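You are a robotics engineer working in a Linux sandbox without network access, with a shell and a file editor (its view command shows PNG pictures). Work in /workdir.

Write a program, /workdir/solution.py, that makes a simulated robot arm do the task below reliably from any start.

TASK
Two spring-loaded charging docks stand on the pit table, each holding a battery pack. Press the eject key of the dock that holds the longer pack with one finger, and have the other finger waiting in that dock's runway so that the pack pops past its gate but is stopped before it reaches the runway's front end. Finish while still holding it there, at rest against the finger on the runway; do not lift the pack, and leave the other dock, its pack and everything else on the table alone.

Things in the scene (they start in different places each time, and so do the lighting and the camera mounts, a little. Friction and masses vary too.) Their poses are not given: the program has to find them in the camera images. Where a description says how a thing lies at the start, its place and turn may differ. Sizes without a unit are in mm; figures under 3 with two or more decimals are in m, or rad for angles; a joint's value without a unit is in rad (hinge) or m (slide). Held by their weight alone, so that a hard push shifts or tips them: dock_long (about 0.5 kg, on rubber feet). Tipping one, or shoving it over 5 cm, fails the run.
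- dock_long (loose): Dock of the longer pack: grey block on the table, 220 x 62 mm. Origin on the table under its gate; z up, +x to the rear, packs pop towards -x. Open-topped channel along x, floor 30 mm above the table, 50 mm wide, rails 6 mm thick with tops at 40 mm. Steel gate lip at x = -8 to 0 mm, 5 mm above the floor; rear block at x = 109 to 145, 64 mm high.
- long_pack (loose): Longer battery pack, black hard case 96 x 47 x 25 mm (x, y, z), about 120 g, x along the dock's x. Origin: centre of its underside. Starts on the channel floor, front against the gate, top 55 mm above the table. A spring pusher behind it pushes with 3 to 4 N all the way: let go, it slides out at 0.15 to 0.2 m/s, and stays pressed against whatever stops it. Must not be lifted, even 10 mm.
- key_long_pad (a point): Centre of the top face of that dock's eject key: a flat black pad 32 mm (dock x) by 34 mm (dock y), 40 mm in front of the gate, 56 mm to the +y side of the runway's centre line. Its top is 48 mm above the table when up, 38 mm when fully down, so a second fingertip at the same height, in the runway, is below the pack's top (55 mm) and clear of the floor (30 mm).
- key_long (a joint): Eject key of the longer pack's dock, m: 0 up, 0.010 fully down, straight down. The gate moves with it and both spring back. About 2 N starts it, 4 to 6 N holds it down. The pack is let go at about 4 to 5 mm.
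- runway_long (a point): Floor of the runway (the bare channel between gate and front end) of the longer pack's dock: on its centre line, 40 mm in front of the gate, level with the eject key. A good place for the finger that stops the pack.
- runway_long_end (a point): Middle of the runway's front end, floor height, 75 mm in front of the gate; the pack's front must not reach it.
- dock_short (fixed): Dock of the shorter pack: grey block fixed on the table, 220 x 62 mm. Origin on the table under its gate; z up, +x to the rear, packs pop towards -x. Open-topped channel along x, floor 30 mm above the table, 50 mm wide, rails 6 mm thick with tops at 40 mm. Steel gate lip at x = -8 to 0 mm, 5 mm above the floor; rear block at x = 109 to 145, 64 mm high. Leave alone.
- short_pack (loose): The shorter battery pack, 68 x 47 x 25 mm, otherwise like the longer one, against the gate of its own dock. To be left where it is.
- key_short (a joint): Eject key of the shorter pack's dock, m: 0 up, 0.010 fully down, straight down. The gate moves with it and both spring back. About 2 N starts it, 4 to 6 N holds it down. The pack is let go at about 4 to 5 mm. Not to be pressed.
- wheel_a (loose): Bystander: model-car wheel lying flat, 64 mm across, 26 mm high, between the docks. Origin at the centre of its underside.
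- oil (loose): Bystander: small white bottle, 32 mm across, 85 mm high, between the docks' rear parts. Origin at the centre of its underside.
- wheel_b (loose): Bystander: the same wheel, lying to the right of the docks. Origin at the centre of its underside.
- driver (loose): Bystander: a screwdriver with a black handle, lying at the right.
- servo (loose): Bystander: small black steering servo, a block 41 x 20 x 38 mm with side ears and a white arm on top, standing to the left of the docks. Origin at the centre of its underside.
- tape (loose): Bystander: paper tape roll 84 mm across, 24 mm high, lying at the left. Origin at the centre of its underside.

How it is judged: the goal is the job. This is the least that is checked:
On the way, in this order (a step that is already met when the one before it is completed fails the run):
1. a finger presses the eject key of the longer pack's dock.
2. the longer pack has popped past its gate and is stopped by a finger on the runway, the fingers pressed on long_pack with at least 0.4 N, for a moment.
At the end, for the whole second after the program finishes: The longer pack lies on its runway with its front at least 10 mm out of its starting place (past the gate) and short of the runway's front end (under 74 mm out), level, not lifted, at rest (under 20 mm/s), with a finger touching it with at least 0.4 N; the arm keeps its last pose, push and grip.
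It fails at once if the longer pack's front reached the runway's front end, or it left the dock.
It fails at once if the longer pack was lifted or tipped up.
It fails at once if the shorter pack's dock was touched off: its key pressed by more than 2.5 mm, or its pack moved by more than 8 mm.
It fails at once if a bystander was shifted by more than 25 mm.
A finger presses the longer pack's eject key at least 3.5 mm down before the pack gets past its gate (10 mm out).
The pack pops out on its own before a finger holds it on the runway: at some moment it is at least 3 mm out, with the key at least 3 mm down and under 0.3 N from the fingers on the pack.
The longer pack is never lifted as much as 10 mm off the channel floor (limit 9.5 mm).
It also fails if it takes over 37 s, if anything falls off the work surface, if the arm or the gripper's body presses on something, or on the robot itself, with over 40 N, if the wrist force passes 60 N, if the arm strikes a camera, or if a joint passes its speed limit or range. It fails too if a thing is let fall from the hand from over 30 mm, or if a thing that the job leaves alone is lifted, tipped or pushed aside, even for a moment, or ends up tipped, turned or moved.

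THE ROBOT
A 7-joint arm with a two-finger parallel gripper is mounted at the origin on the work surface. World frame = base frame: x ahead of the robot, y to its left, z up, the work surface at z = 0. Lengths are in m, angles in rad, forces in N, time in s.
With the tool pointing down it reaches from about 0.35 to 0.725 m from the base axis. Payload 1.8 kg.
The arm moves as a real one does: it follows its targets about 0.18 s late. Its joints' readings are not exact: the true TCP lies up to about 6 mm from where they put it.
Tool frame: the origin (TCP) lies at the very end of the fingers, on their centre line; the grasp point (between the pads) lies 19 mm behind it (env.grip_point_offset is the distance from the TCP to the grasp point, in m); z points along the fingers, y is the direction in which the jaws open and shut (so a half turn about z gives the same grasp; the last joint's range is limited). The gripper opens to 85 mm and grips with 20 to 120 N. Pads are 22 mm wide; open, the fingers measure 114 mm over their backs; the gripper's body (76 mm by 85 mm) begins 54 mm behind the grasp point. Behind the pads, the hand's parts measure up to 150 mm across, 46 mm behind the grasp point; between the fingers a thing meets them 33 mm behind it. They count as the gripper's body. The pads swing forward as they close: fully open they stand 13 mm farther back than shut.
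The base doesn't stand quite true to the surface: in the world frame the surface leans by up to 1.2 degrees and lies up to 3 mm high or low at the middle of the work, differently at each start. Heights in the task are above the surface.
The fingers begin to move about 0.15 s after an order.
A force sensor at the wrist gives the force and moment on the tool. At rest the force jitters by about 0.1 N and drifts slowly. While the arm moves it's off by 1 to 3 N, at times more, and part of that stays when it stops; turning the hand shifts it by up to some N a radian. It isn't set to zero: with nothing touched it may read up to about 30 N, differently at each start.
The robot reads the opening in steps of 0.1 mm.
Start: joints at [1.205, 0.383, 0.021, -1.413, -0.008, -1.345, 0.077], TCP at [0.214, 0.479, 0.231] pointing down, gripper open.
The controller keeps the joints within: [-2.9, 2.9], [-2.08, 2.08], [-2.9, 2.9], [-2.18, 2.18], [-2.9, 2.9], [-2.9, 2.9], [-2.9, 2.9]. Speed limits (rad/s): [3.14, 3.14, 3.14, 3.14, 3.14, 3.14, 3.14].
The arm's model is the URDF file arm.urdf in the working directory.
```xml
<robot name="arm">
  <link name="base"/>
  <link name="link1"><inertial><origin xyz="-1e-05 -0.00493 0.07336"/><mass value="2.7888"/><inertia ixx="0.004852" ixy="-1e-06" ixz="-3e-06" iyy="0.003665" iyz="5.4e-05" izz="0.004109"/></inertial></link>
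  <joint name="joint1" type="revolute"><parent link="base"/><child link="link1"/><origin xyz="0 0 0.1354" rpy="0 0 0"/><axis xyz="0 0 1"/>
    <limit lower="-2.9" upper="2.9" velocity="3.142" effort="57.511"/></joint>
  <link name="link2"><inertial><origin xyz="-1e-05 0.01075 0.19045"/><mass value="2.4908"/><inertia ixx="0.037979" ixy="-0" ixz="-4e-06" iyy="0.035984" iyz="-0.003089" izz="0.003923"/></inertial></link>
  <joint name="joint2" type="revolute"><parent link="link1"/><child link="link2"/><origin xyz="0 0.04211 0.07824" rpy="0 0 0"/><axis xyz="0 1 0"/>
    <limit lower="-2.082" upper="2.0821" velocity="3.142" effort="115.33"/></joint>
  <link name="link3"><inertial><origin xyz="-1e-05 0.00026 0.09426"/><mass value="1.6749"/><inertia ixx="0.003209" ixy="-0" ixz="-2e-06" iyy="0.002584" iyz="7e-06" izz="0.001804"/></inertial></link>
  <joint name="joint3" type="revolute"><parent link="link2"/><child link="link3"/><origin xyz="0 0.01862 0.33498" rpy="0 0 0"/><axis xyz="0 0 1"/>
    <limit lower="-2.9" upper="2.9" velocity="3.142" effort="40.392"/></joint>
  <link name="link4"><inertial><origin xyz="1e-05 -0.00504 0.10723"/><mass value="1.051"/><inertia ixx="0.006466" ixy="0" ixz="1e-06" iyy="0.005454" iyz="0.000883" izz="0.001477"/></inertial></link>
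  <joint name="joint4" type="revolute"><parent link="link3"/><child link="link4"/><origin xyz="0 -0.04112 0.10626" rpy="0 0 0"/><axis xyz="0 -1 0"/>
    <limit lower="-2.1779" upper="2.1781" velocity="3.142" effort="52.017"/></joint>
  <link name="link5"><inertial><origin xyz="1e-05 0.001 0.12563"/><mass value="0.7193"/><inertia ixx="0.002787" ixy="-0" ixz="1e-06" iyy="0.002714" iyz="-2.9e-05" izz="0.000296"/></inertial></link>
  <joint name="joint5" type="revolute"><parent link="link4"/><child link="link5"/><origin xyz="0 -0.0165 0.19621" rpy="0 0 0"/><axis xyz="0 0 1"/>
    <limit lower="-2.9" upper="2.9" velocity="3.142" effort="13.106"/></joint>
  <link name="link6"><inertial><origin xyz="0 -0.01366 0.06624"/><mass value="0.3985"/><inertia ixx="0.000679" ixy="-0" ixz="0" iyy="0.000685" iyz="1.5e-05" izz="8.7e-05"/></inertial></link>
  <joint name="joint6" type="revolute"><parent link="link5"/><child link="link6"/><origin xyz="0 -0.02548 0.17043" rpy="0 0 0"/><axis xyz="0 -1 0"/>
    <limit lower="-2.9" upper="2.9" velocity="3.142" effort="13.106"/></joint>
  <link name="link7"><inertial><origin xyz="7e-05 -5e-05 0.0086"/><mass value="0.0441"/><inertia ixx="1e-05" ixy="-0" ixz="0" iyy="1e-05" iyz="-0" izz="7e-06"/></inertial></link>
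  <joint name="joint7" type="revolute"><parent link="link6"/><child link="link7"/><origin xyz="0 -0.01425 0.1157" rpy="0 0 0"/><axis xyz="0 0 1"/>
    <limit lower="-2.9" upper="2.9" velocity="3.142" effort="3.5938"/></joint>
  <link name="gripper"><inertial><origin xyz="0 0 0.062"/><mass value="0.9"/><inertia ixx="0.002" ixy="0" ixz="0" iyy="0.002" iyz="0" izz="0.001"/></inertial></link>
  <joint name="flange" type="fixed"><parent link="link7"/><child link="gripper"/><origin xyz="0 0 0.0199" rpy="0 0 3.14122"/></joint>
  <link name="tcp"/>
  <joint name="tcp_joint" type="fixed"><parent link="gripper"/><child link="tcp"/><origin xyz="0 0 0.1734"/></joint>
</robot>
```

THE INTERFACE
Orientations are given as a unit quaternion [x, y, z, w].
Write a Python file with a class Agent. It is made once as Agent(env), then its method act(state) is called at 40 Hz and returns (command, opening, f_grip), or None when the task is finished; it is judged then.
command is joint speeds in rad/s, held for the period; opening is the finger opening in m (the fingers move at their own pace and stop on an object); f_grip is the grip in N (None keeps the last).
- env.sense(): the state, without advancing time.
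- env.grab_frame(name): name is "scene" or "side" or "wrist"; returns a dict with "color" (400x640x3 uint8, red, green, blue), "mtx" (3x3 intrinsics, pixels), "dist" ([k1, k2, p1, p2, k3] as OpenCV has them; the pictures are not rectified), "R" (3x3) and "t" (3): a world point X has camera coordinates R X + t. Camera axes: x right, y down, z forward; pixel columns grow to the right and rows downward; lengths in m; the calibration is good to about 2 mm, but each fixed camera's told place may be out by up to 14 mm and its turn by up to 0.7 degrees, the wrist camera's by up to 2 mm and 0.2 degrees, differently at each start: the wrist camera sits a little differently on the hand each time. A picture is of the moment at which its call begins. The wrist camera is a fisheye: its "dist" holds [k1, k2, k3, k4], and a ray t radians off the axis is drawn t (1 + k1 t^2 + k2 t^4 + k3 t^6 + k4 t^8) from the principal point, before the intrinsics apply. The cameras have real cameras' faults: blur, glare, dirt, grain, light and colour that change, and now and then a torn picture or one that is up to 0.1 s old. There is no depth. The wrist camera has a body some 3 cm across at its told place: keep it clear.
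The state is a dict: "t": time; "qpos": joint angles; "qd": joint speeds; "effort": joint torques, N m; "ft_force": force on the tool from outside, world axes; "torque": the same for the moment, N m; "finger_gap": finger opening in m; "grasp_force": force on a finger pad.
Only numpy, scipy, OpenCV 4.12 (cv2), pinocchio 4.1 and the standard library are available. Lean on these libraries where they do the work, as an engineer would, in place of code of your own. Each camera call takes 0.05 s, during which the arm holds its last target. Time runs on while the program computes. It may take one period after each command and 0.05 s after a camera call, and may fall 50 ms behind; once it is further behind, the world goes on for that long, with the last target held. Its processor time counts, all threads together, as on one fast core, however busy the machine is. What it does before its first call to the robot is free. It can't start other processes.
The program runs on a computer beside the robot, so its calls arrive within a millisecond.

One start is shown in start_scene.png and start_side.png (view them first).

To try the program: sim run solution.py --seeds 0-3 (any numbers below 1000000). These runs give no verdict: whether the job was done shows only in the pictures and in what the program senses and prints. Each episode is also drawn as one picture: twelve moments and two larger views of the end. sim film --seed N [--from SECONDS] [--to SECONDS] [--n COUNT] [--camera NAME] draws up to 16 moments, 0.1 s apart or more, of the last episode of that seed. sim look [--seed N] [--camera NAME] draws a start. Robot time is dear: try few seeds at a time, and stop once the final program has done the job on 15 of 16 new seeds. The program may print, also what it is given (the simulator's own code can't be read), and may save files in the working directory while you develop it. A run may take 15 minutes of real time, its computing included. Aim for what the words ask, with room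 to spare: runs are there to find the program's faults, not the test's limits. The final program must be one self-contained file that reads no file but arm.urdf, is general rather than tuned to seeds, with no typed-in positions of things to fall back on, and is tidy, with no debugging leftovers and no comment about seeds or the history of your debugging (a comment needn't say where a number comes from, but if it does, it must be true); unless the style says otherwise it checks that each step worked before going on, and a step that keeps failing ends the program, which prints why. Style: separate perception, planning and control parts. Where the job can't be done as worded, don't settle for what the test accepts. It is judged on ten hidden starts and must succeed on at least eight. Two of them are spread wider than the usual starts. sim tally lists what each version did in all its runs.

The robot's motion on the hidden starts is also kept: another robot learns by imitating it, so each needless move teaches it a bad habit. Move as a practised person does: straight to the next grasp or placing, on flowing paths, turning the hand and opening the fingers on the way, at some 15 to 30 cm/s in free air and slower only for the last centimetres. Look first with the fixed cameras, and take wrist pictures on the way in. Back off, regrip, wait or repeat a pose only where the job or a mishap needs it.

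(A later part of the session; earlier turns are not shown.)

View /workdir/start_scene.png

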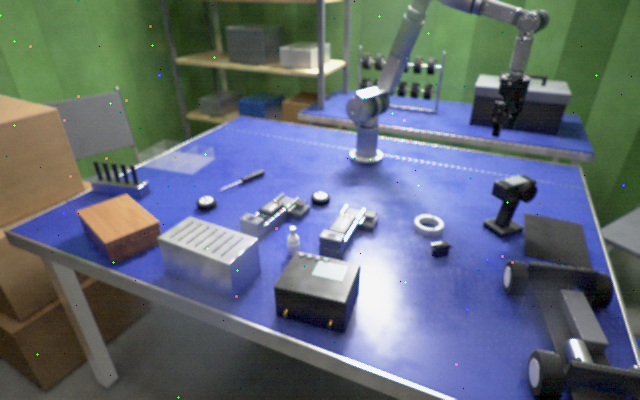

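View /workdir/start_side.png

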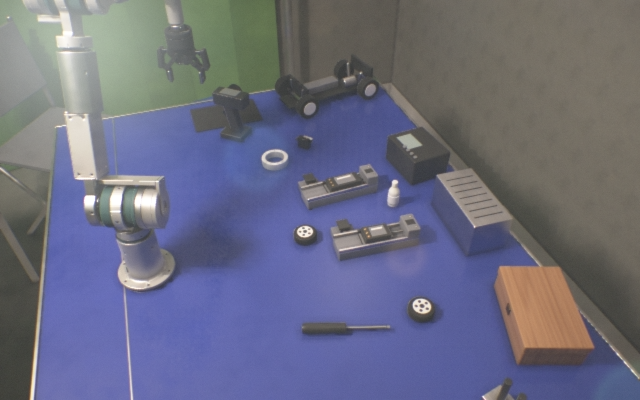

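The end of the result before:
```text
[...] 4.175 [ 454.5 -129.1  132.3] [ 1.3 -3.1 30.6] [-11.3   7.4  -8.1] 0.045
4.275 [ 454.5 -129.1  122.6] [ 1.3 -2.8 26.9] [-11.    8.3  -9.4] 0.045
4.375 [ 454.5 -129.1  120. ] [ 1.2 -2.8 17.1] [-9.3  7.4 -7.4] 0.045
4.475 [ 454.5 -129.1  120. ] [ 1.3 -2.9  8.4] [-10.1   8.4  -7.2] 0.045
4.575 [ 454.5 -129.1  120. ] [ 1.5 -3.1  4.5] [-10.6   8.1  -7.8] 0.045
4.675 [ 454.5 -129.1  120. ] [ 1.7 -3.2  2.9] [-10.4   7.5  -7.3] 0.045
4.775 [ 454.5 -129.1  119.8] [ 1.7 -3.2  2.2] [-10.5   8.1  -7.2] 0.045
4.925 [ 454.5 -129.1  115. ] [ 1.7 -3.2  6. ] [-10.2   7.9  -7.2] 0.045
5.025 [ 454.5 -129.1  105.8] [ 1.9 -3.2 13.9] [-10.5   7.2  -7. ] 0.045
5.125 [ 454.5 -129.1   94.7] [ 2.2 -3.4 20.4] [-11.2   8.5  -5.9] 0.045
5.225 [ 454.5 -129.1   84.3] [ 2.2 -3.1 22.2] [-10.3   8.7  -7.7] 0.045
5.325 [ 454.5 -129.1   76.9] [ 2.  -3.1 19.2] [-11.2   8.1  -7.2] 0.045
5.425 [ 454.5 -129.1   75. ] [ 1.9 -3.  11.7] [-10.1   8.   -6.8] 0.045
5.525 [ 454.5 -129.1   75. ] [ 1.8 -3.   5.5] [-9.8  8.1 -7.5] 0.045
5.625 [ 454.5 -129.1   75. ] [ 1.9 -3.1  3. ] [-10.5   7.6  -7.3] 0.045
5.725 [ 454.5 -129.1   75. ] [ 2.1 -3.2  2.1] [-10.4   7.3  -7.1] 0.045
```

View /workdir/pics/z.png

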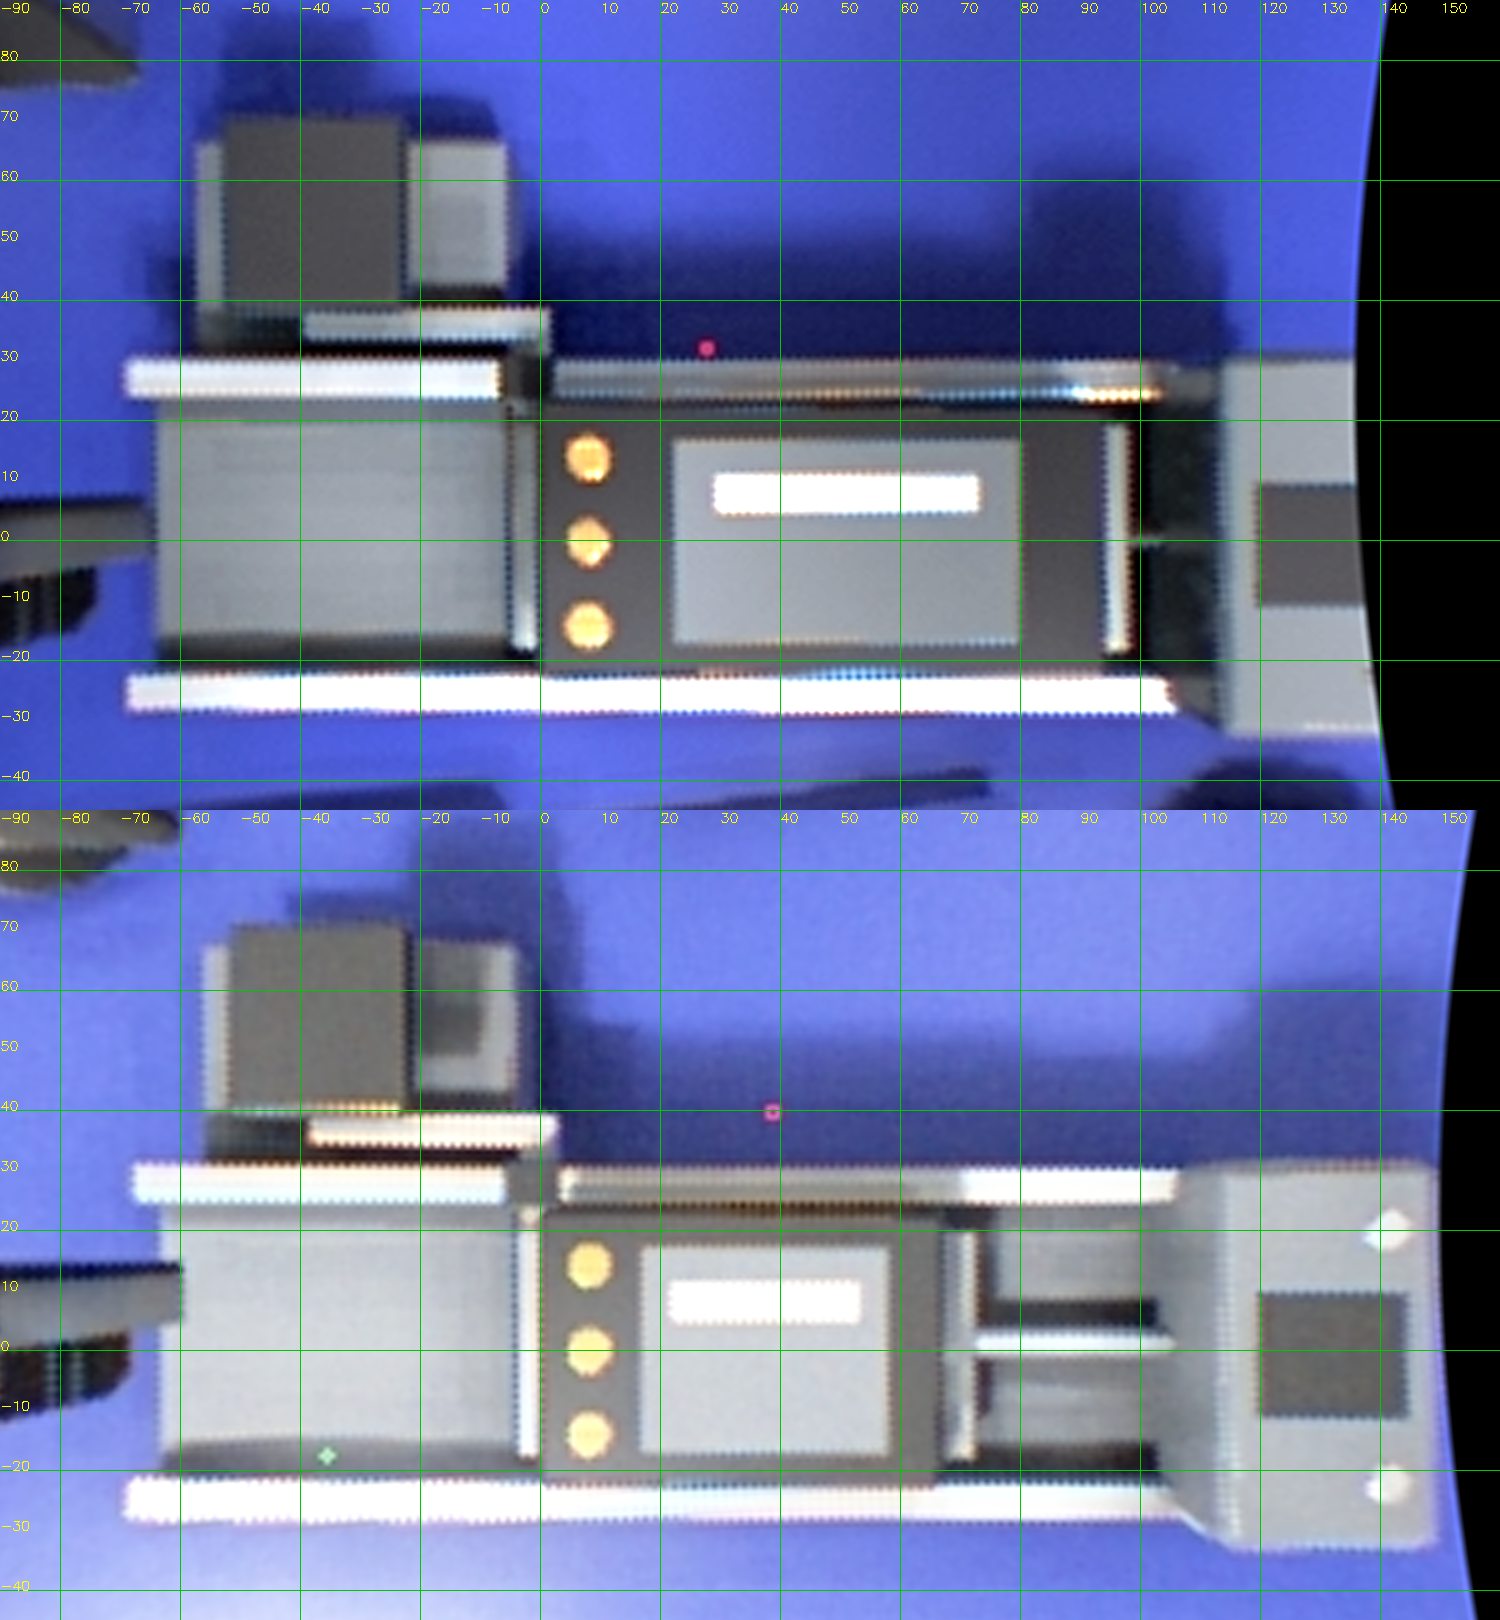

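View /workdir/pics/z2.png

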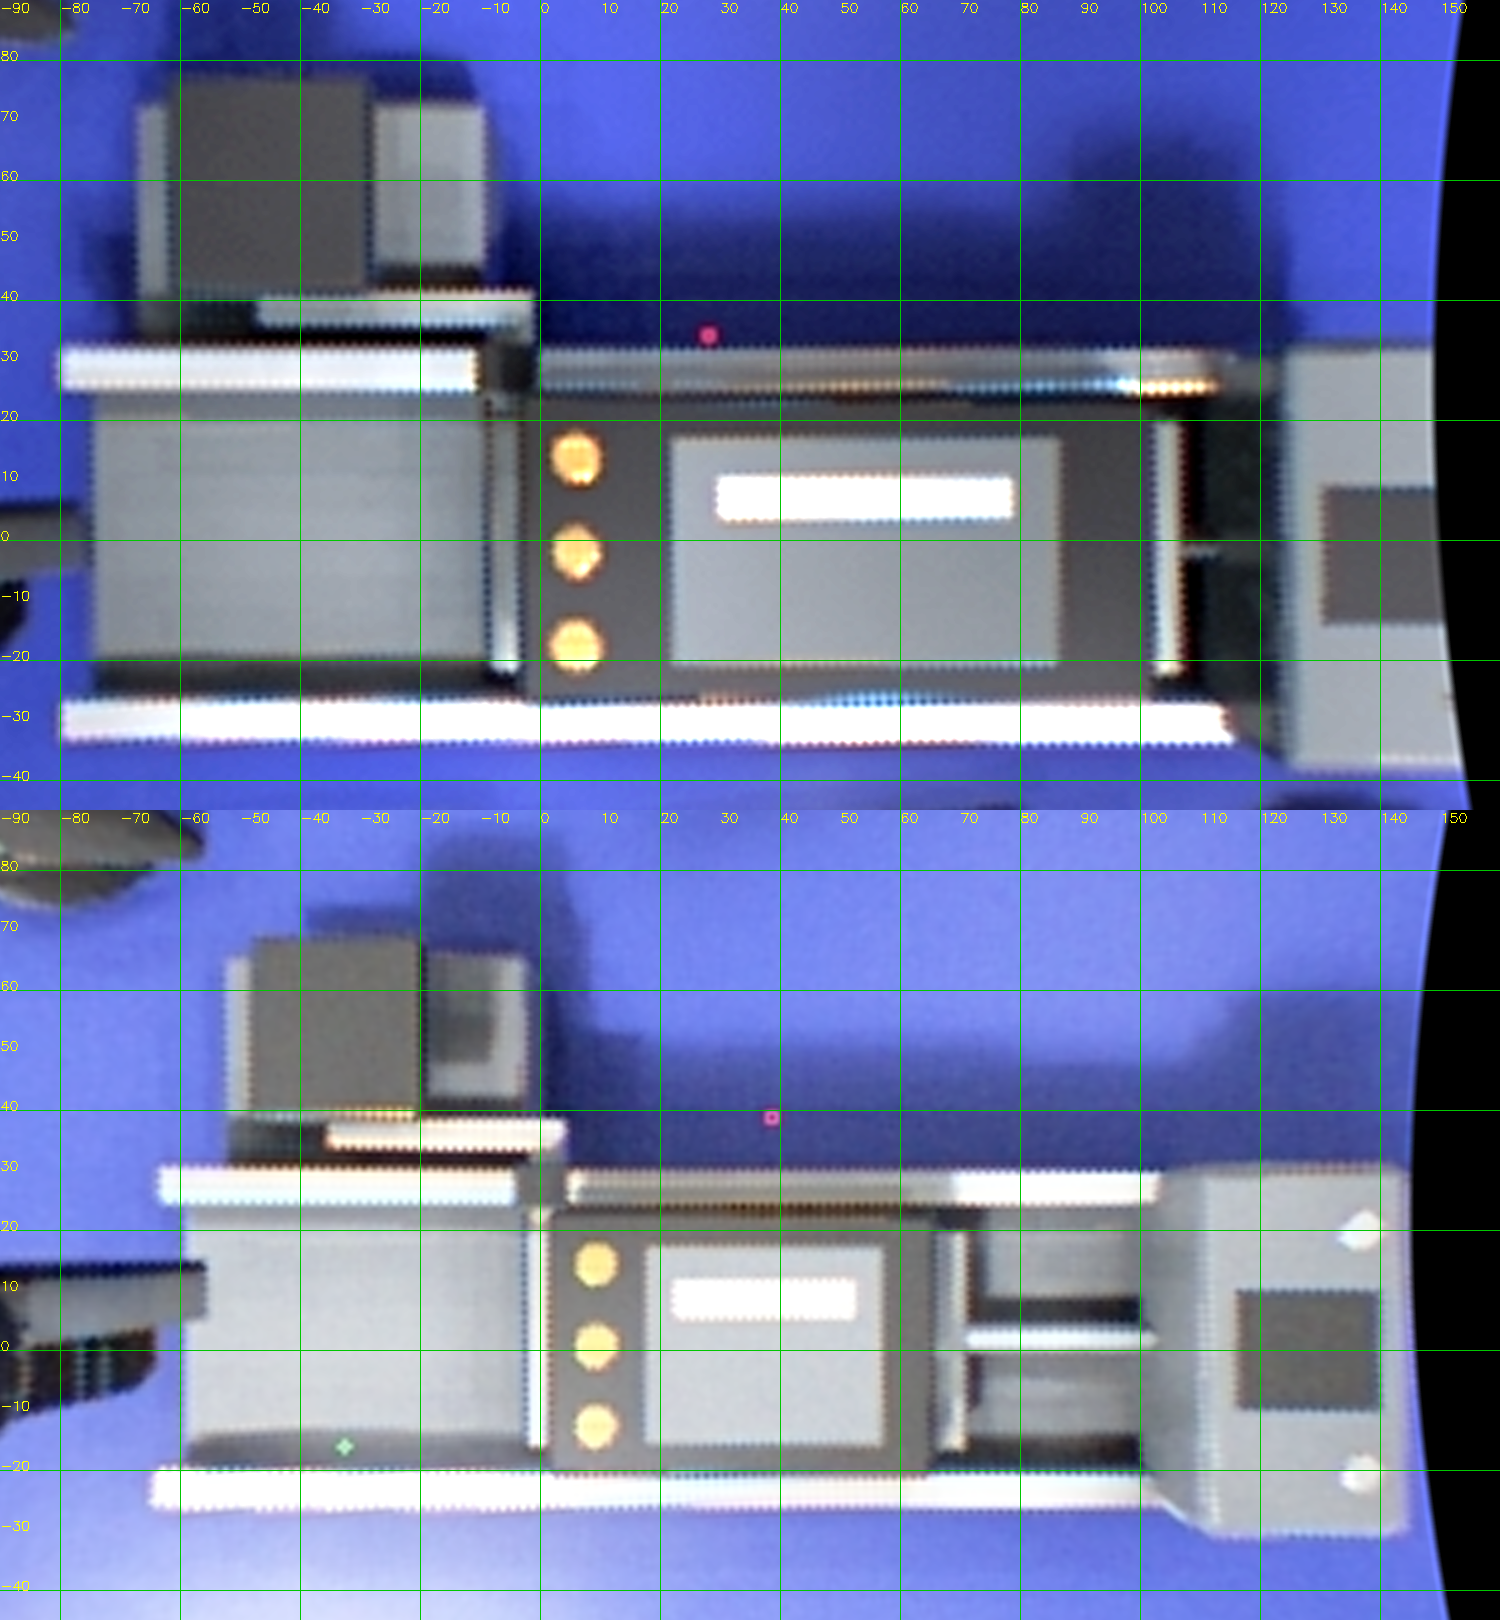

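```bash
cd /workdir; cat > dev/lag.py <<'E'
import pickle,glob,numpy as np,pinocchio as pin
from scipy.signal import lfilter
m=pin.buildModelFromUrdf('arm.urdf');da=m.createData();f=m.getFrameId('tcp')
def fk(q): pin.framesForwardKinematics(m,da,q);return da.oMf[f].translation.copy()*1e3
for p in sorted(glob.glob('data/p1*')):
    L=pickle.load(open(p,'rb'))['log'][1:];t=np.array([s['t'] for s,q in L]);A=np.array([fk(s['qpos']) for s,q in L])[1:];Q=np.array([fk(q) for s,q in L])[:-1];t=t[1:]
    tt=np.arange(0,t[-1]+.01,.005);T=np.c_[t-.025+1e-6,t].ravel();QQ=np.stack([np.r_[Q[:1],Q[:-1]],Q],1).reshape(-1,3)
    U=np.stack([np.interp(tt,T,QQ[:,k]) for k in range(3)],1);r=[]
    for n in(1,2,3,4):
      for lag in np.arange(.16,.22,.005):
        for d in np.arange(0,.13,.01):
            a=np.exp(-.005/((lag-d)/n+.0025));V=U-U[0]
            for _ in range(n):V=lfilter([1-a],[1,-a],V,axis=0)
            e=A-np.stack([np.interp(t-d,tt,V[:,k]) for k in range(3)],1)-U[0];r.append((round(e.std(0).mean(),2),n,round(lag,3),round(d,2),e.mean(0).round(1)))
    for n in(1,2,3,4):print(min((x for x in r if x[1]==n),key=lambda x:x[0]))
    print((np.linalg.norm(np.diff(A,axis=0),axis=1)/np.diff(t))[54:76].round())
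E
python3 dev/lag.py
cat > solution.py <<'E'
"""Eject the longer battery pack from its dock and catch it on the runway.

The side camera finds the docks and tells the packs apart. The hand then sweeps in on one
curve while the wrist camera corrects the aim, and comes straight down with one finger on
the eject key and the other in the runway.
"""
from collections import deque
from dataclasses import dataclass

import cv2
import numpy as np
import pinocchio as pin

cv2.setNumThreads(1)

MM = 1e-3
PERIOD = 0.025
UP = np.array([0.0, 0.0, 1.0])


class TaskFailed(Exception):
    """A step did not work; the message says why."""


def rot_z(yaw):
    return pin.rpy.rpyToMatrix(0.0, 0.0, float(yaw))


# ---------------------------------------------------------------------------------------
# Dock model. Boxes are (x0, x1, y0, y1, z0, z1) in mm in the dock's frame.
# ---------------------------------------------------------------------------------------

LONG_PACK, SHORT_PACK = 96, 68
KEY_TOP = np.array([-40, 56, 48]) * MM
KEY_TRAVEL = 10 * MM
RUNWAY_LENGTH = 75 * MM
DOCK_MIDDLE = np.array([35, 0, 0]) * MM

BODY = (-75, 145, -31, 31, 2, 30)
RAILS = [(-75, 109, -31, -25, 30, 40), (-75, 109, 25, 31, 30, 40)]
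REAR_BLOCK = (109, 145, -31, 31, 30, 64)
DISPLAY = (115, 139, -10, 10, 64, 64)
KEY = (-56, -24, 39, 73, 44, 48)


def pack_boxes(length):
    """The case, its label and the label's white stripe."""
    middle = length / 2 + 3
    return [(0, length, -23.5, 23.5, 30, 55),
            (middle - 0.3 * length, middle + 0.3 * length, -17, 17, 55, 55),
            (middle - 0.23 * length, middle + 0.23 * length, 4.5, 11, 55, 55)]


def outline(box, sides="fblr", level=5):
    """Front, back, left and right edges of a box's top (or bottom) as (x0, y0, x1, y1, z)."""
    x0, x1, y0, y1 = box[:4]
    ends = {"f": (x0, y0, x0, y1), "b": (x1, y0, x1, y1),
            "l": (x0, y1, x1, y1), "r": (x0, y0, x1, y0)}
    return [ends[side] + (box[level],) for side in sides]


@dataclass
class Edges:
    """Short horizontal pieces of edge, each along or across the dock."""
    centre: np.ndarray
    half: np.ndarray
    across: np.ndarray

    @classmethod
    def cut(cls, lines):
        centre, half, across = [], [], []
        for x0, y0, x1, y1, z in lines:
            span = np.array([x1 - x0, y1 - y0, 0.0])
            count = max(1, round(np.linalg.norm(span) / (11 if x0 == x1 else 18)))
            for k in range(count):
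                centre.append([x0, y0, z] + span * (k + 0.5) / count)
                half.append(span / count / 2)
                across.append(x0 == x1)
        return cls(np.array(centre) * MM, np.array(half) * MM, np.array(across))

    @property
    def normal(self):
        return np.where(self.across[:, None], [1.0, 0, 0], [0, 1.0, 0])

    def pick(self, mask):
        return Edges(self.centre[mask], self.half[mask], self.across[mask])

    def visible_from(self, eye):
        """The pieces that no part of the dock hides from a point in the dock's frame."""
        ray = (eye - self.centre + 1e-9)[:, None]
        low = (SOLIDS[:, 0::2] + 0.3 * MM - self.centre[:, None]) / ray
        high = (SOLIDS[:, 1::2] - 0.3 * MM - self.centre[:, None]) / ray
        enter = np.minimum(low, high).max(axis=2)
        leave = np.maximum(low, high).min(axis=2)
        return self.pick(~((leave > enter) & (leave > 0)).any(axis=1))


SOLIDS = np.array([BODY, *RAILS, REAR_BLOCK, KEY, pack_boxes(SHORT_PACK)[0]]) * MM
DOCK_EDGES = Edges.cut(
    outline(BODY, "flr", level=4) + outline(BODY, "f") + outline(KEY)
    + outline(RAILS[0], "lr") + outline(RAILS[1], "lr")
    + outline(REAR_BLOCK) + outline(DISPLAY)
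    + outline(pack_boxes(SHORT_PACK)[0], "flr")
    + outline((22, 57, -17, 17, 55, 55), "lr"))
PACK_EDGES = {
    length: Edges.cut(outline(case, "b") + outline(label, "fb") + outline(stripe, "fb"))
    for length in (LONG_PACK, SHORT_PACK) for case, label, stripe in [pack_boxes(length)]}


@dataclass
class Dock:
    """A dock's pose and the evidence for it in one picture."""
    origin: np.ndarray
    yaw: float
    match: float = 0.0       # 0 to 1: how well the model's edges lie on the picture's
    longness: float = 0.0    # above 0 for the long pack, below 0 for the short one

    def to_world(self, points):
        return points @ rot_z(self.yaw).T + self.origin

    def to_local(self, points):
        return (points - self.origin) @ rot_z(self.yaw)


# ---------------------------------------------------------------------------------------
# Perception
# ---------------------------------------------------------------------------------------

class View:
    """One picture with its calibration, sampled at world points."""

    def __init__(self, frame, fisheye):
        self.rotation, self.shift = np.asarray(frame["R"]), np.asarray(frame["t"])
        self.matrix, self.dist = np.asarray(frame["mtx"]), np.asarray(frame["dist"])
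        self.fisheye = fisheye
        self.eye = -self.rotation.T @ self.shift
        self.image = cv2.GaussianBlur(cv2.log(frame["color"].astype(np.float32) + 20),
                                      (0, 0), 0.7)

    def project(self, points):
        rays = (points.reshape(-1, 3) @ self.rotation.T + self.shift)[None]
        rays[..., 2] = np.maximum(rays[..., 2], MM)
        model = cv2.fisheye if self.fisheye else cv2
        zero = np.zeros(3)
        if self.fisheye:
            pixels = model.projectPoints(rays, zero, zero, self.matrix, self.dist)[0]
        else:
            pixels = model.projectPoints(rays, zero, zero, self.matrix, self.dist)[0]
        return pixels.reshape(*points.shape[:-1], 2).astype(np.float32)

    def contains(self, points):
        pixels = self.project(points)
        return ((pixels > 3) & (pixels < np.array(self.image.shape[1::-1]) - 4)).all(axis=-1)

    def sample(self, pixels):
        return cv2.remap(self.image, pixels, None, cv2.INTER_LINEAR,
                         borderMode=cv2.BORDER_REPLICATE)

    def rectify(self, corner, cells, cell):
        """The picture laid on a horizontal grid; rows run along y, columns along x."""
        stride = 8
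        nx, ny = -(-np.asarray(cells) // stride) + 2
        xs, ys = (((np.arange(n) - 0.5) * stride - 0.5) * cell for n in (nx, ny))
        knots = np.stack(np.meshgrid(xs, ys, [0.0]), axis=-1)[:, :, 0] + corner
        pixels = cv2.resize(self.project(knots), None, fx=stride, fy=stride)
        return self.sample(pixels[stride:stride + cells[1], stride:stride + cells[0]])


def edge_directions(image):
    """Saturated edge strength times the cosine and sine of twice the edge's direction."""
    gx, gy = (cv2.Sobel(image, -1, dx, 1 - dx, scale=1 / 8) for dx in (1, 0))
    xx, yy, xy = (cv2.transform(a * b, np.ones((1, 3))) for a, b in ((gx, gx), (gy, gy), (gx, gy)))
    strength = xx + yy + 0.08 ** 2
    return (yy - xx) / strength, -2 * xy / strength


def search_docks(view, middle, half_size, yaws, count):
    """The best `count` dock poses whose middles lie in a horizontal rectangle.

    The picture is rectified once for each height at which the model has edges, so that
    moving the model over the table only shifts its edges within these layers.
    """
    cell, margin = 3 * MM, 44
    nx, ny = (2 * np.round(np.asarray(half_size) / cell) + 1).astype(int)
    corner = middle - np.array([nx // 2, ny // 2, 0]) * cell
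    layers = {z: edge_directions(view.rectify(corner + [-margin * cell, -margin * cell, z],
                                              (nx + 2 * margin, ny + 2 * margin), cell))
              for z in np.unique(DOCK_EDGES.centre[:, 2])}
    best = np.full((ny, nx), -np.inf, np.float32)
    best_yaw = np.zeros_like(best)
    for yaw in yaws:
        turn = rot_z(yaw)
        edges = DOCK_EDGES.visible_from((view.eye - middle) @ turn + DOCK_MIDDLE)
        along = {z: cv2.addWeighted(c, np.cos(2 * yaw), s, np.sin(2 * yaw), 0)
                 for z, (c, s) in layers.items()}
        cells = np.rint((edges.centre - DOCK_MIDDLE) @ turn.T / cell).astype(int) + margin
        sums = np.zeros((2, ny, nx), np.float32)
        for (i, j, _), z, across in zip(cells, edges.centre[:, 2], edges.across):
            sums[int(across)] += along[z][j:j + ny, i:i + nx]
        score = sums[0] / np.sum(~edges.across) - sums[1] / np.sum(edges.across)
        best_yaw[score > best] = yaw
        np.maximum(best, score, out=best)
    docks = []
    for _ in range(count):
        j, i = np.unravel_index(best.argmax(), best.shape)
        yaw = float(best_yaw[j, i])
        docks.append(Dock(corner + [i * cell, j * cell, 0] - rot_z(yaw) @ DOCK_MIDDLE, yaw))
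        cv2.circle(best, (int(i), int(j)), 8, -10.0, -1)
    return docks


def edge_profiles(view, dock, edges, offsets):
    """Edge strength, 0 to 1, of each piece when moved along its normal by each offset."""
    along = np.linspace(-0.7, 0.7, 4)[:, None, None]
    ends = [edges.centre + along * edges.half + offset * edges.normal
            for offset in np.linspace(offsets[0], offsets[-1], 5)]
    knots = view.project(dock.to_world(np.array(ends))).reshape(5, -1)
    weights = np.array([np.interp(np.linspace(0, 4, len(offsets)), np.arange(5), unit)
                        for unit in np.eye(5)], np.float32)
    pixels = (weights.T @ knots).reshape(len(offsets), -1, 2)
    colour = view.sample(pixels).reshape(len(offsets), len(along), -1, 3).mean(axis=1)
    slope = np.linalg.norm(np.gradient(colour, offsets / MM, axis=0), axis=-1).T
    return slope / (slope + 0.08)


def refine_dock(view, dock, free_height):
    """Pull the model's edges onto the picture's, then grade the fit and the pack's length."""
    offsets = np.linspace(-7, 7, 29) * MM
    stiffness = np.diag([1e-3, 1e-3, 1e-3 if free_height else 1e6, 1e-5])
    for widths in ((3.0, 2.5, 2.0, 2.0), (1.5, 1.5, 1.2, 1.2, 1.0, 1.0)):
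        eye = dock.to_local(view.eye)
        edges = DOCK_EDGES.visible_from(eye)
        edges = edges.pick(view.contains(dock.to_world(edges.centre)))
        if len(edges.centre) < len(DOCK_EDGES.centre) / 3:
            return Dock(dock.origin, dock.yaw)
        strength = edge_profiles(view, dock, edges, offsets) ** 3
        normal, ray = edges.normal, edges.centre - eye
        jacobian = np.column_stack([normal[:, :2], -(ray * normal).sum(axis=1) / ray[:, 2],
                                    np.cross(edges.centre, normal)[:, 2]])
        step = np.zeros(4)
        for width in widths:
            miss = offsets - (jacobian @ step)[:, None]
            pull = strength * np.exp(-0.5 * (miss / (width * MM)) ** 2)
            step = np.linalg.solve(jacobian.T * pull.sum(axis=1) @ jacobian + stiffness,
                                   jacobian.T @ (pull @ offsets))
        dock = Dock(dock.to_world(step[:3]), dock.yaw + step[3])

    def on_edge(pieces):
        return edge_profiles(view, dock, pieces, np.linspace(-1.5, 1.5, 7) * MM).max(axis=1)

    strength = on_edge(edges)
    dock.match = float(np.sqrt(strength[edges.across].mean() * strength[~edges.across].mean()))
    dock.longness = float(on_edge(PACK_EDGES[LONG_PACK]).mean()
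                          - on_edge(PACK_EDGES[SHORT_PACK]).mean())
    return dock
E
cat > dev/t1.py <<'E'
import sys,pickle,glob,time;sys.path.insert(0,'.')
from solution import *
np.set_printoptions(precision=1,suppress=True,linewidth=170)
def sh(d): return '[%.0f %.0f %.1f y%.1f m%.2f L%+.2f]'%(*(d.origin*1e3),np.degrees(d.yaw),d.match,d.longness)
for p in sorted(glob.glob('data/p[01]*')):
    d=pickle.load(open(p,'rb'));t=time.time();v=View(d['side'],False)
    c=search_docks(v,np.array([.56,0,0]),(.26,.45),np.radians(np.arange(-90,91,3)),6);t1=time.time()
    c=[refine_dock(v,k,False) for k in c];print('%.2f %.2f'%(t1-t,time.time()-t1),*map(sh,c[:2]),[round(k.match,2) for k in c[2:]])
    k=min(c[:2],key=lambda k:k.origin[1])
    for st,f in d.get('fr',[]):
        t=time.time();v=View(f,True);w=search_docks(v,k.to_world(DOCK_MIDDLE),(.045,.045),k.yaw+np.radians([-6,-3,0,3,6]),1)[0];w=refine_dock(v,w,True);print('     %.3f'%(time.time()-t),sh(w),v.eye*1e3)
E
OMP_NUM_THREADS=1 python3 dev/t1.py
```

```text
(np.float64(1.84), 1, np.float64(0.18), np.float64(0.12), array([ 0.6, -3.1,  3.4]))
(np.float64(1.84), 2, np.float64(0.18), np.float64(0.09), array([ 0.6, -3.1,  3.4]))
(np.float64(1.84), 3, np.float64(0.18), np.float64(0.07), array([ 0.6, -3.1,  3.4]))
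(np.float64(1.84), 4, np.float64(0.18), np.float64(0.05), array([ 0.6, -3.2,  3.4]))
[365. 368. 370. 371. 373. 382. 398. 364. 240. 169. 208. 298. 300. 234.
 283. 398. 440. 419. 387. 388. 407. 415.]
(np.float64(1.51), 1, np.float64(0.18), np.float64(0.11), array([ 1.7, -2.5,  2. ]))
(np.float64(1.5), 2, np.float64(0.18), np.float64(0.08), array([ 1.7, -2.5,  2. ]))
(np.float64(1.49), 3, np.float64(0.18), np.float64(0.07), array([ 1.7, -2.5,  2. ]))
(np.float64(1.49), 4, np.float64(0.18), np.float64(0.05), array([ 1.7, -2.5,  2. ]))
[320. 322. 324. 325. 325. 321. 329. 306. 269. 254. 251. 243. 222. 193.
 211. 243. 339. 393. 377. 335. 321. 352.]
(np.float64(2.51), 1, np.float64(0.175), np.float64(0.11), array([-0.6, -4.7,  1.7]))
(np.float64(2.5), 2, np.float64(0.175), np.float64(0.09), array([-0.6, -4.7,  1.7]))
(np.float64(2.5), 3, np.float64(0.175), np.float64(0.06), array([-0.6, -4.7,  1.7]))
(np.float64(2.5), 4, np.float64(0.175), np.float64(0.04), array([-0.6, -4.7,  1.7]))
[366. 369. 372. 374. 373. 364. 349. 338. 341. 280. 234. 276. 305. 276.
 249. 284. 385. 433. 420. 369. 352. 380.]
0.58 0.05 [452 -111 -0.0 y-17.3 m0.51 L-0.27] [543 116 0.0 y-14.5 m0.48 L+0.33] [0.47, 0.41, 0.39, 0.43]
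0.41 0.06 [587 -279 -0.0 y17.3 m0.47 L+0.29] [466 94 -0.0 y4.0 m0.41 L-0.22] [0.34, 0.31, 0.34, 0.29]
0.37 0.06 [489 -63 -0.0 y-3.6 m0.48 L-0.29] [442 249 -0.0 y-20.5 m0.44 L+0.29] [0.39, 0.36, 0.31, 0.36]
0.36 0.06 [595 -222 -0.0 y4.1 m0.58 L+0.24] [426 196 -0.0 y-12.8 m0.40 L-0.35] [0.44, 0.39, 0.36, 0.34]
0.38 0.06 [517 -244 -0.0 y3.8 m0.52 L-0.23] [574 257 -0.0 y-17.8 m0.42 L+0.27] [0.39, 0.31, 0.32, 0.32]
0.35 0.06 [502 -254 0.0 y-8.4 m0.50 L+0.34] [532 331 0.0 y-11.7 m0.42 L-0.31] [0.38, 0.36, 0.32, 0.28]
0.37 0.06 [476 -122 0.0 y8.4 m0.49 L-0.26] [492 260 0.0 y-5.0 m0.42 L+0.28] [0.36, 0.32, 0.31, 0.32]
0.39 0.06 [435 202 0.0 y8.4 m0.47 L-0.22] [606 -183 0.0 y-10.6 m0.47 L+0.30] [0.32, 0.33, 0.33, 0.31]
0.37 0.06 [571 -202 -0.0 y5.2 m0.47 L-0.32] [510 143 -0.0 y11.5 m0.42 L+0.35] [0.3, 0.31, 0.29, 0.25]
0.38 0.06 [564 -205 -0.0 y11.3 m0.48 L+0.22] [484 233 -0.0 y4.9 m0.40 L-0.25] [0.32, 0.3, 0.33, 0.31]
0.41 0.06 [414 -284 0.0 y-10.8 m0.56 L+0.42] [554 116 -0.0 y-6.4 m0.49 L-0.29] [0.35, 0.38, 0.3, 0.35]
     0.026 [418 -291 -0.1 y-14.7 m0.51 L+0.22] [351.3 202.  354.8]
     0.030 [415 -291 0.2 y-13.8 m0.65 L+0.25] [393.3  -5.4 341.2]
     0.024 [415 -290 1.8 y-14.1 m0.71 L+0.45] [ 424.6 -173.1  332.7]
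     0.028 [417 -288 0.7 y-13.1 m0.79 L+0.61] [ 444.2 -280.1  325.3]
     0.028 [417 -288 0.6 y-13.1 m0.83 L+0.67] [ 444.2 -280.4  266.4]
     0.030 [416 -288 0.6 y-13.2 m0.81 L+0.67] [ 444.6 -280.3  221.3]
0.41 0.04 [467 -176 0.0 y-37.7 m0.50 L-0.32] [500 242 0.0 y-17.6 m0.44 L+0.33] [0.31, 0.32, 0.28, 0.31]
     0.016 [456 -185 -2.7 y-40.8 m0.44 L-0.12] [385.6 236.6 354.6]
     0.020 [457 -186 -4.8 y-40.8 m0.56 L-0.31] [439.9  51.5 341.6]
     0.019 [458 -184 -4.2 y-40.6 m0.62 L-0.38] [ 475.1 -100.9  331.9]
     0.026 [459 -182 -6.6 y-39.6 m0.75 L-0.38] [ 498.1 -189.6  323.6]
     0.027 [459 -182 -6.0 y-39.6 m0.78 L-0.44] [ 497.8 -189.8  265. ]
     0.028 [459 -182 -5.9 y-39.6 m0.80 L-0.47] [ 498.1 -189.7  220. ]
0.28 0.05 [448 -256 0.0 y16.1 m0.46 L-0.28] [595 161 0.0 y-14.2 m0.41 L+0.27] [0.31, 0.28, 0.29, 0.26]
     0.027 [442 -275 -4.6 y15.4 m0.51 L-0.33] [353.9 216.4 354.7]
     0.027 [441 -276 -6.2 y15.9 m0.58 L-0.40] [402.7  21.  340.4]
     0.026 [442 -275 -6.5 y15.9 m0.70 L-0.48] [ 442.6 -143.   330.7]
     0.023 [442 -273 -5.2 y16.3 m0.78 L-0.49] [ 470.8 -245.   321.8]
     0.027 [442 -273 -5.1 y16.3 m0.81 L-0.51] [ 471.1 -244.9  263.1]
     0.026 [442 -274 -5.0 y16.4 m0.81 L-0.49] [ 471.1 -244.9  218. ]
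```

```bash
cd /workdir; python3 - <<'E'
s=open('solution.py').read()
s=s.replace('''        zero = np.zeros(3)
        if self.fisheye:
            pixels = model.projectPoints(rays, zero, zero, self.matrix, self.dist)[0]
        else:
            pixels = model.projectPoints(rays, zero, zero, self.matrix, self.dist)[0]
''','''        pixels = model.projectPoints(rays, np.zeros(3), np.zeros(3), self.matrix, self.dist)[0]
''')
a=s.index('\n    def on_edge(pieces)')
s=s[:a]+'''    return dock


def edge_support(view, dock, edges):
    """For each piece, near 1 on an edge of its own direction, 0 or less elsewhere."""
    normal = edges.normal
    tangent = normal[:, [1, 0, 2]]
    points = edges.centre + np.linspace(-0.6, 0.6, 3)[:, None, None] * edges.half
    probes = np.array([points + normal * MM, points - normal * MM,
                       points + tangent * MM, points - tangent * MM])
    colour = view.sample(view.project(dock.to_world(probes)).reshape(12, -1, 2))
    colour = colour.reshape(4, 3, -1, 3)
    over, along = (((colour[k] - colour[k + 1]) ** 2).sum(axis=-1).mean(axis=0) for k in (0, 2))
    return (over - along) / (over + along + 0.06 ** 2)


def grade_dock(view, dock):
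    """Set the dock's match, for which every part must be there, and its longness."""
    edges = DOCK_EDGES.visible_from(dock.to_local(view.eye))
    edges = edges.pick(view.contains(dock.to_world(edges.centre)))
    if len(edges.centre) < len(DOCK_EDGES.centre) / 3:
        return dock
    support = edge_support(view, dock, edges)
    section = np.digitize(edges.centre[:, 0], np.array([-5, 100]) * MM)
    parts = 2 * section + edges.across
    shares = [max(support[parts == part].mean(), 0.02) for part in np.unique(parts)]
    dock.match = float(np.exp(np.mean(np.log(shares))))
    dock.longness = float(edge_support(view, dock, PACK_EDGES[LONG_PACK]).mean()
                          - edge_support(view, dock, PACK_EDGES[SHORT_PACK]).mean())
    return dock
'''
s=s.replace("picture's, then grade the fit and the pack's length.","picture's.")
open('solution.py','w').write(s)
E
sed -i 's/refine_dock(v,k,False)/grade_dock(v,refine_dock(v,k,False))/;s/refine_dock(v,w,True)/grade_dock(v,refine_dock(v,w,True))/' dev/t1.py; OMP_NUM_THREADS=1 python3 dev/t1.py
```

```text
0.46 0.05 [452 -111 -0.0 y-17.3 m0.63 L-1.05] [543 116 0.0 y-14.5 m0.51 L+0.77] [0.24, 0.21, 0.22, 0.12]
0.37 0.05 [587 -279 -0.0 y17.3 m0.61 L+0.78] [466 94 -0.0 y4.0 m0.42 L-0.79] [0.31, 0.25, 0.17, 0.18]
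0.34 0.06 [489 -63 -0.0 y-3.6 m0.58 L-1.12] [442 249 -0.0 y-20.5 m0.48 L+0.93] [0.26, 0.3, 0.23, 0.22]
0.33 0.06 [595 -222 -0.0 y4.1 m0.65 L+0.33] [426 196 -0.0 y-12.8 m0.40 L-1.15] [0.17, 0.26, 0.15, 0.24]
0.34 0.05 [517 -244 -0.0 y3.8 m0.67 L-0.80] [574 257 -0.0 y-17.8 m0.50 L+0.88] [0.32, 0.15, 0.08, 0.12]
0.31 0.05 [502 -254 0.0 y-8.4 m0.60 L+0.81] [532 331 0.0 y-11.7 m0.51 L-1.00] [0.34, 0.28, 0.21, 0.16]
0.35 0.05 [476 -122 0.0 y8.4 m0.56 L-0.92] [492 260 0.0 y-5.0 m0.48 L+0.90] [0.23, 0.21, 0.26, 0.1]
0.31 0.05 [435 202 0.0 y8.4 m0.59 L-0.80] [606 -183 0.0 y-10.6 m0.59 L+0.63] [0.2, 0.14, 0.17, 0.14]
0.34 0.05 [571 -202 -0.0 y5.2 m0.60 L-0.97] [510 143 -0.0 y11.5 m0.45 L+0.96] [0.19, 0.25, 0.1, 0.14]
0.29 0.04 [564 -205 -0.0 y11.3 m0.61 L+0.76] [484 233 -0.0 y4.9 m0.49 L-0.87] [0.29, 0.17, 0.2, 0.11]
0.34 0.03 [414 -284 0.0 y-10.8 m0.69 L+0.90] [554 116 -0.0 y-6.4 m0.64 L-1.15] [0.18, 0.25, 0.19, 0.21]
     0.015 [418 -291 -0.1 y-14.7 m0.41 L+0.57] [351.3 202.  354.8]
     0.016 [415 -291 0.2 y-13.8 m0.60 L+0.45] [393.3  -5.4 341.2]
     0.017 [415 -290 1.8 y-14.1 m0.74 L+0.89] [ 424.6 -173.1  332.7]
     0.019 [417 -288 0.7 y-13.1 m0.87 L+1.08] [ 444.2 -280.1  325.3]
     0.022 [417 -288 0.6 y-13.1 m0.86 L+1.14] [ 444.2 -280.4  266.4]
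     0.022 [416 -288 0.6 y-13.2 m0.67 L+1.18] [ 444.6 -280.3  221.3]
0.32 0.05 [467 -176 0.0 y-37.7 m0.64 L-1.16] [500 242 0.0 y-17.6 m0.49 L+1.02] [0.24, 0.11, 0.14, 0.16]
     0.023 [456 -185 -2.7 y-40.8 m0.50 L-0.20] [385.6 236.6 354.6]
     0.025 [457 -186 -4.8 y-40.8 m0.65 L-0.85] [439.9  51.5 341.6]
     0.024 [458 -184 -4.2 y-40.6 m0.70 L-1.20] [ 475.1 -100.9  331.9]
     0.022 [459 -182 -6.6 y-39.6 m0.85 L-1.22] [ 498.1 -189.6  323.6]
     0.023 [459 -182 -6.0 y-39.6 m0.81 L-1.28] [ 497.8 -189.8  265. ]
     0.022 [459 -182 -5.9 y-39.6 m0.69 L-1.22] [ 498.1 -189.7  220. ]
0.34 0.04 [448 -256 0.0 y16.1 m0.63 L-0.93] [595 161 0.0 y-14.2 m0.47 L+0.91] [0.27, 0.13, 0.22, 0.15]
     0.024 [442 -275 -4.6 y15.4 m0.36 L-1.13] [353.9 216.4 354.7]
     0.025 [441 -276 -6.2 y15.9 m0.66 L-1.19] [402.7  21.  340.4]
     0.025 [442 -275 -6.5 y15.9 m0.83 L-1.47] [ 442.6 -143.   330.7]
     0.026 [442 -273 -5.2 y16.3 m0.85 L-1.24] [ 470.8 -245.   321.8]
     0.021 [442 -273 -5.1 y16.3 m0.81 L-1.31] [ 471.1 -244.9  263.1]
     0.025 [442 -274 -5.0 y16.4 m0.67 L-1.26] [ 471.1 -244.9  218. ]
```

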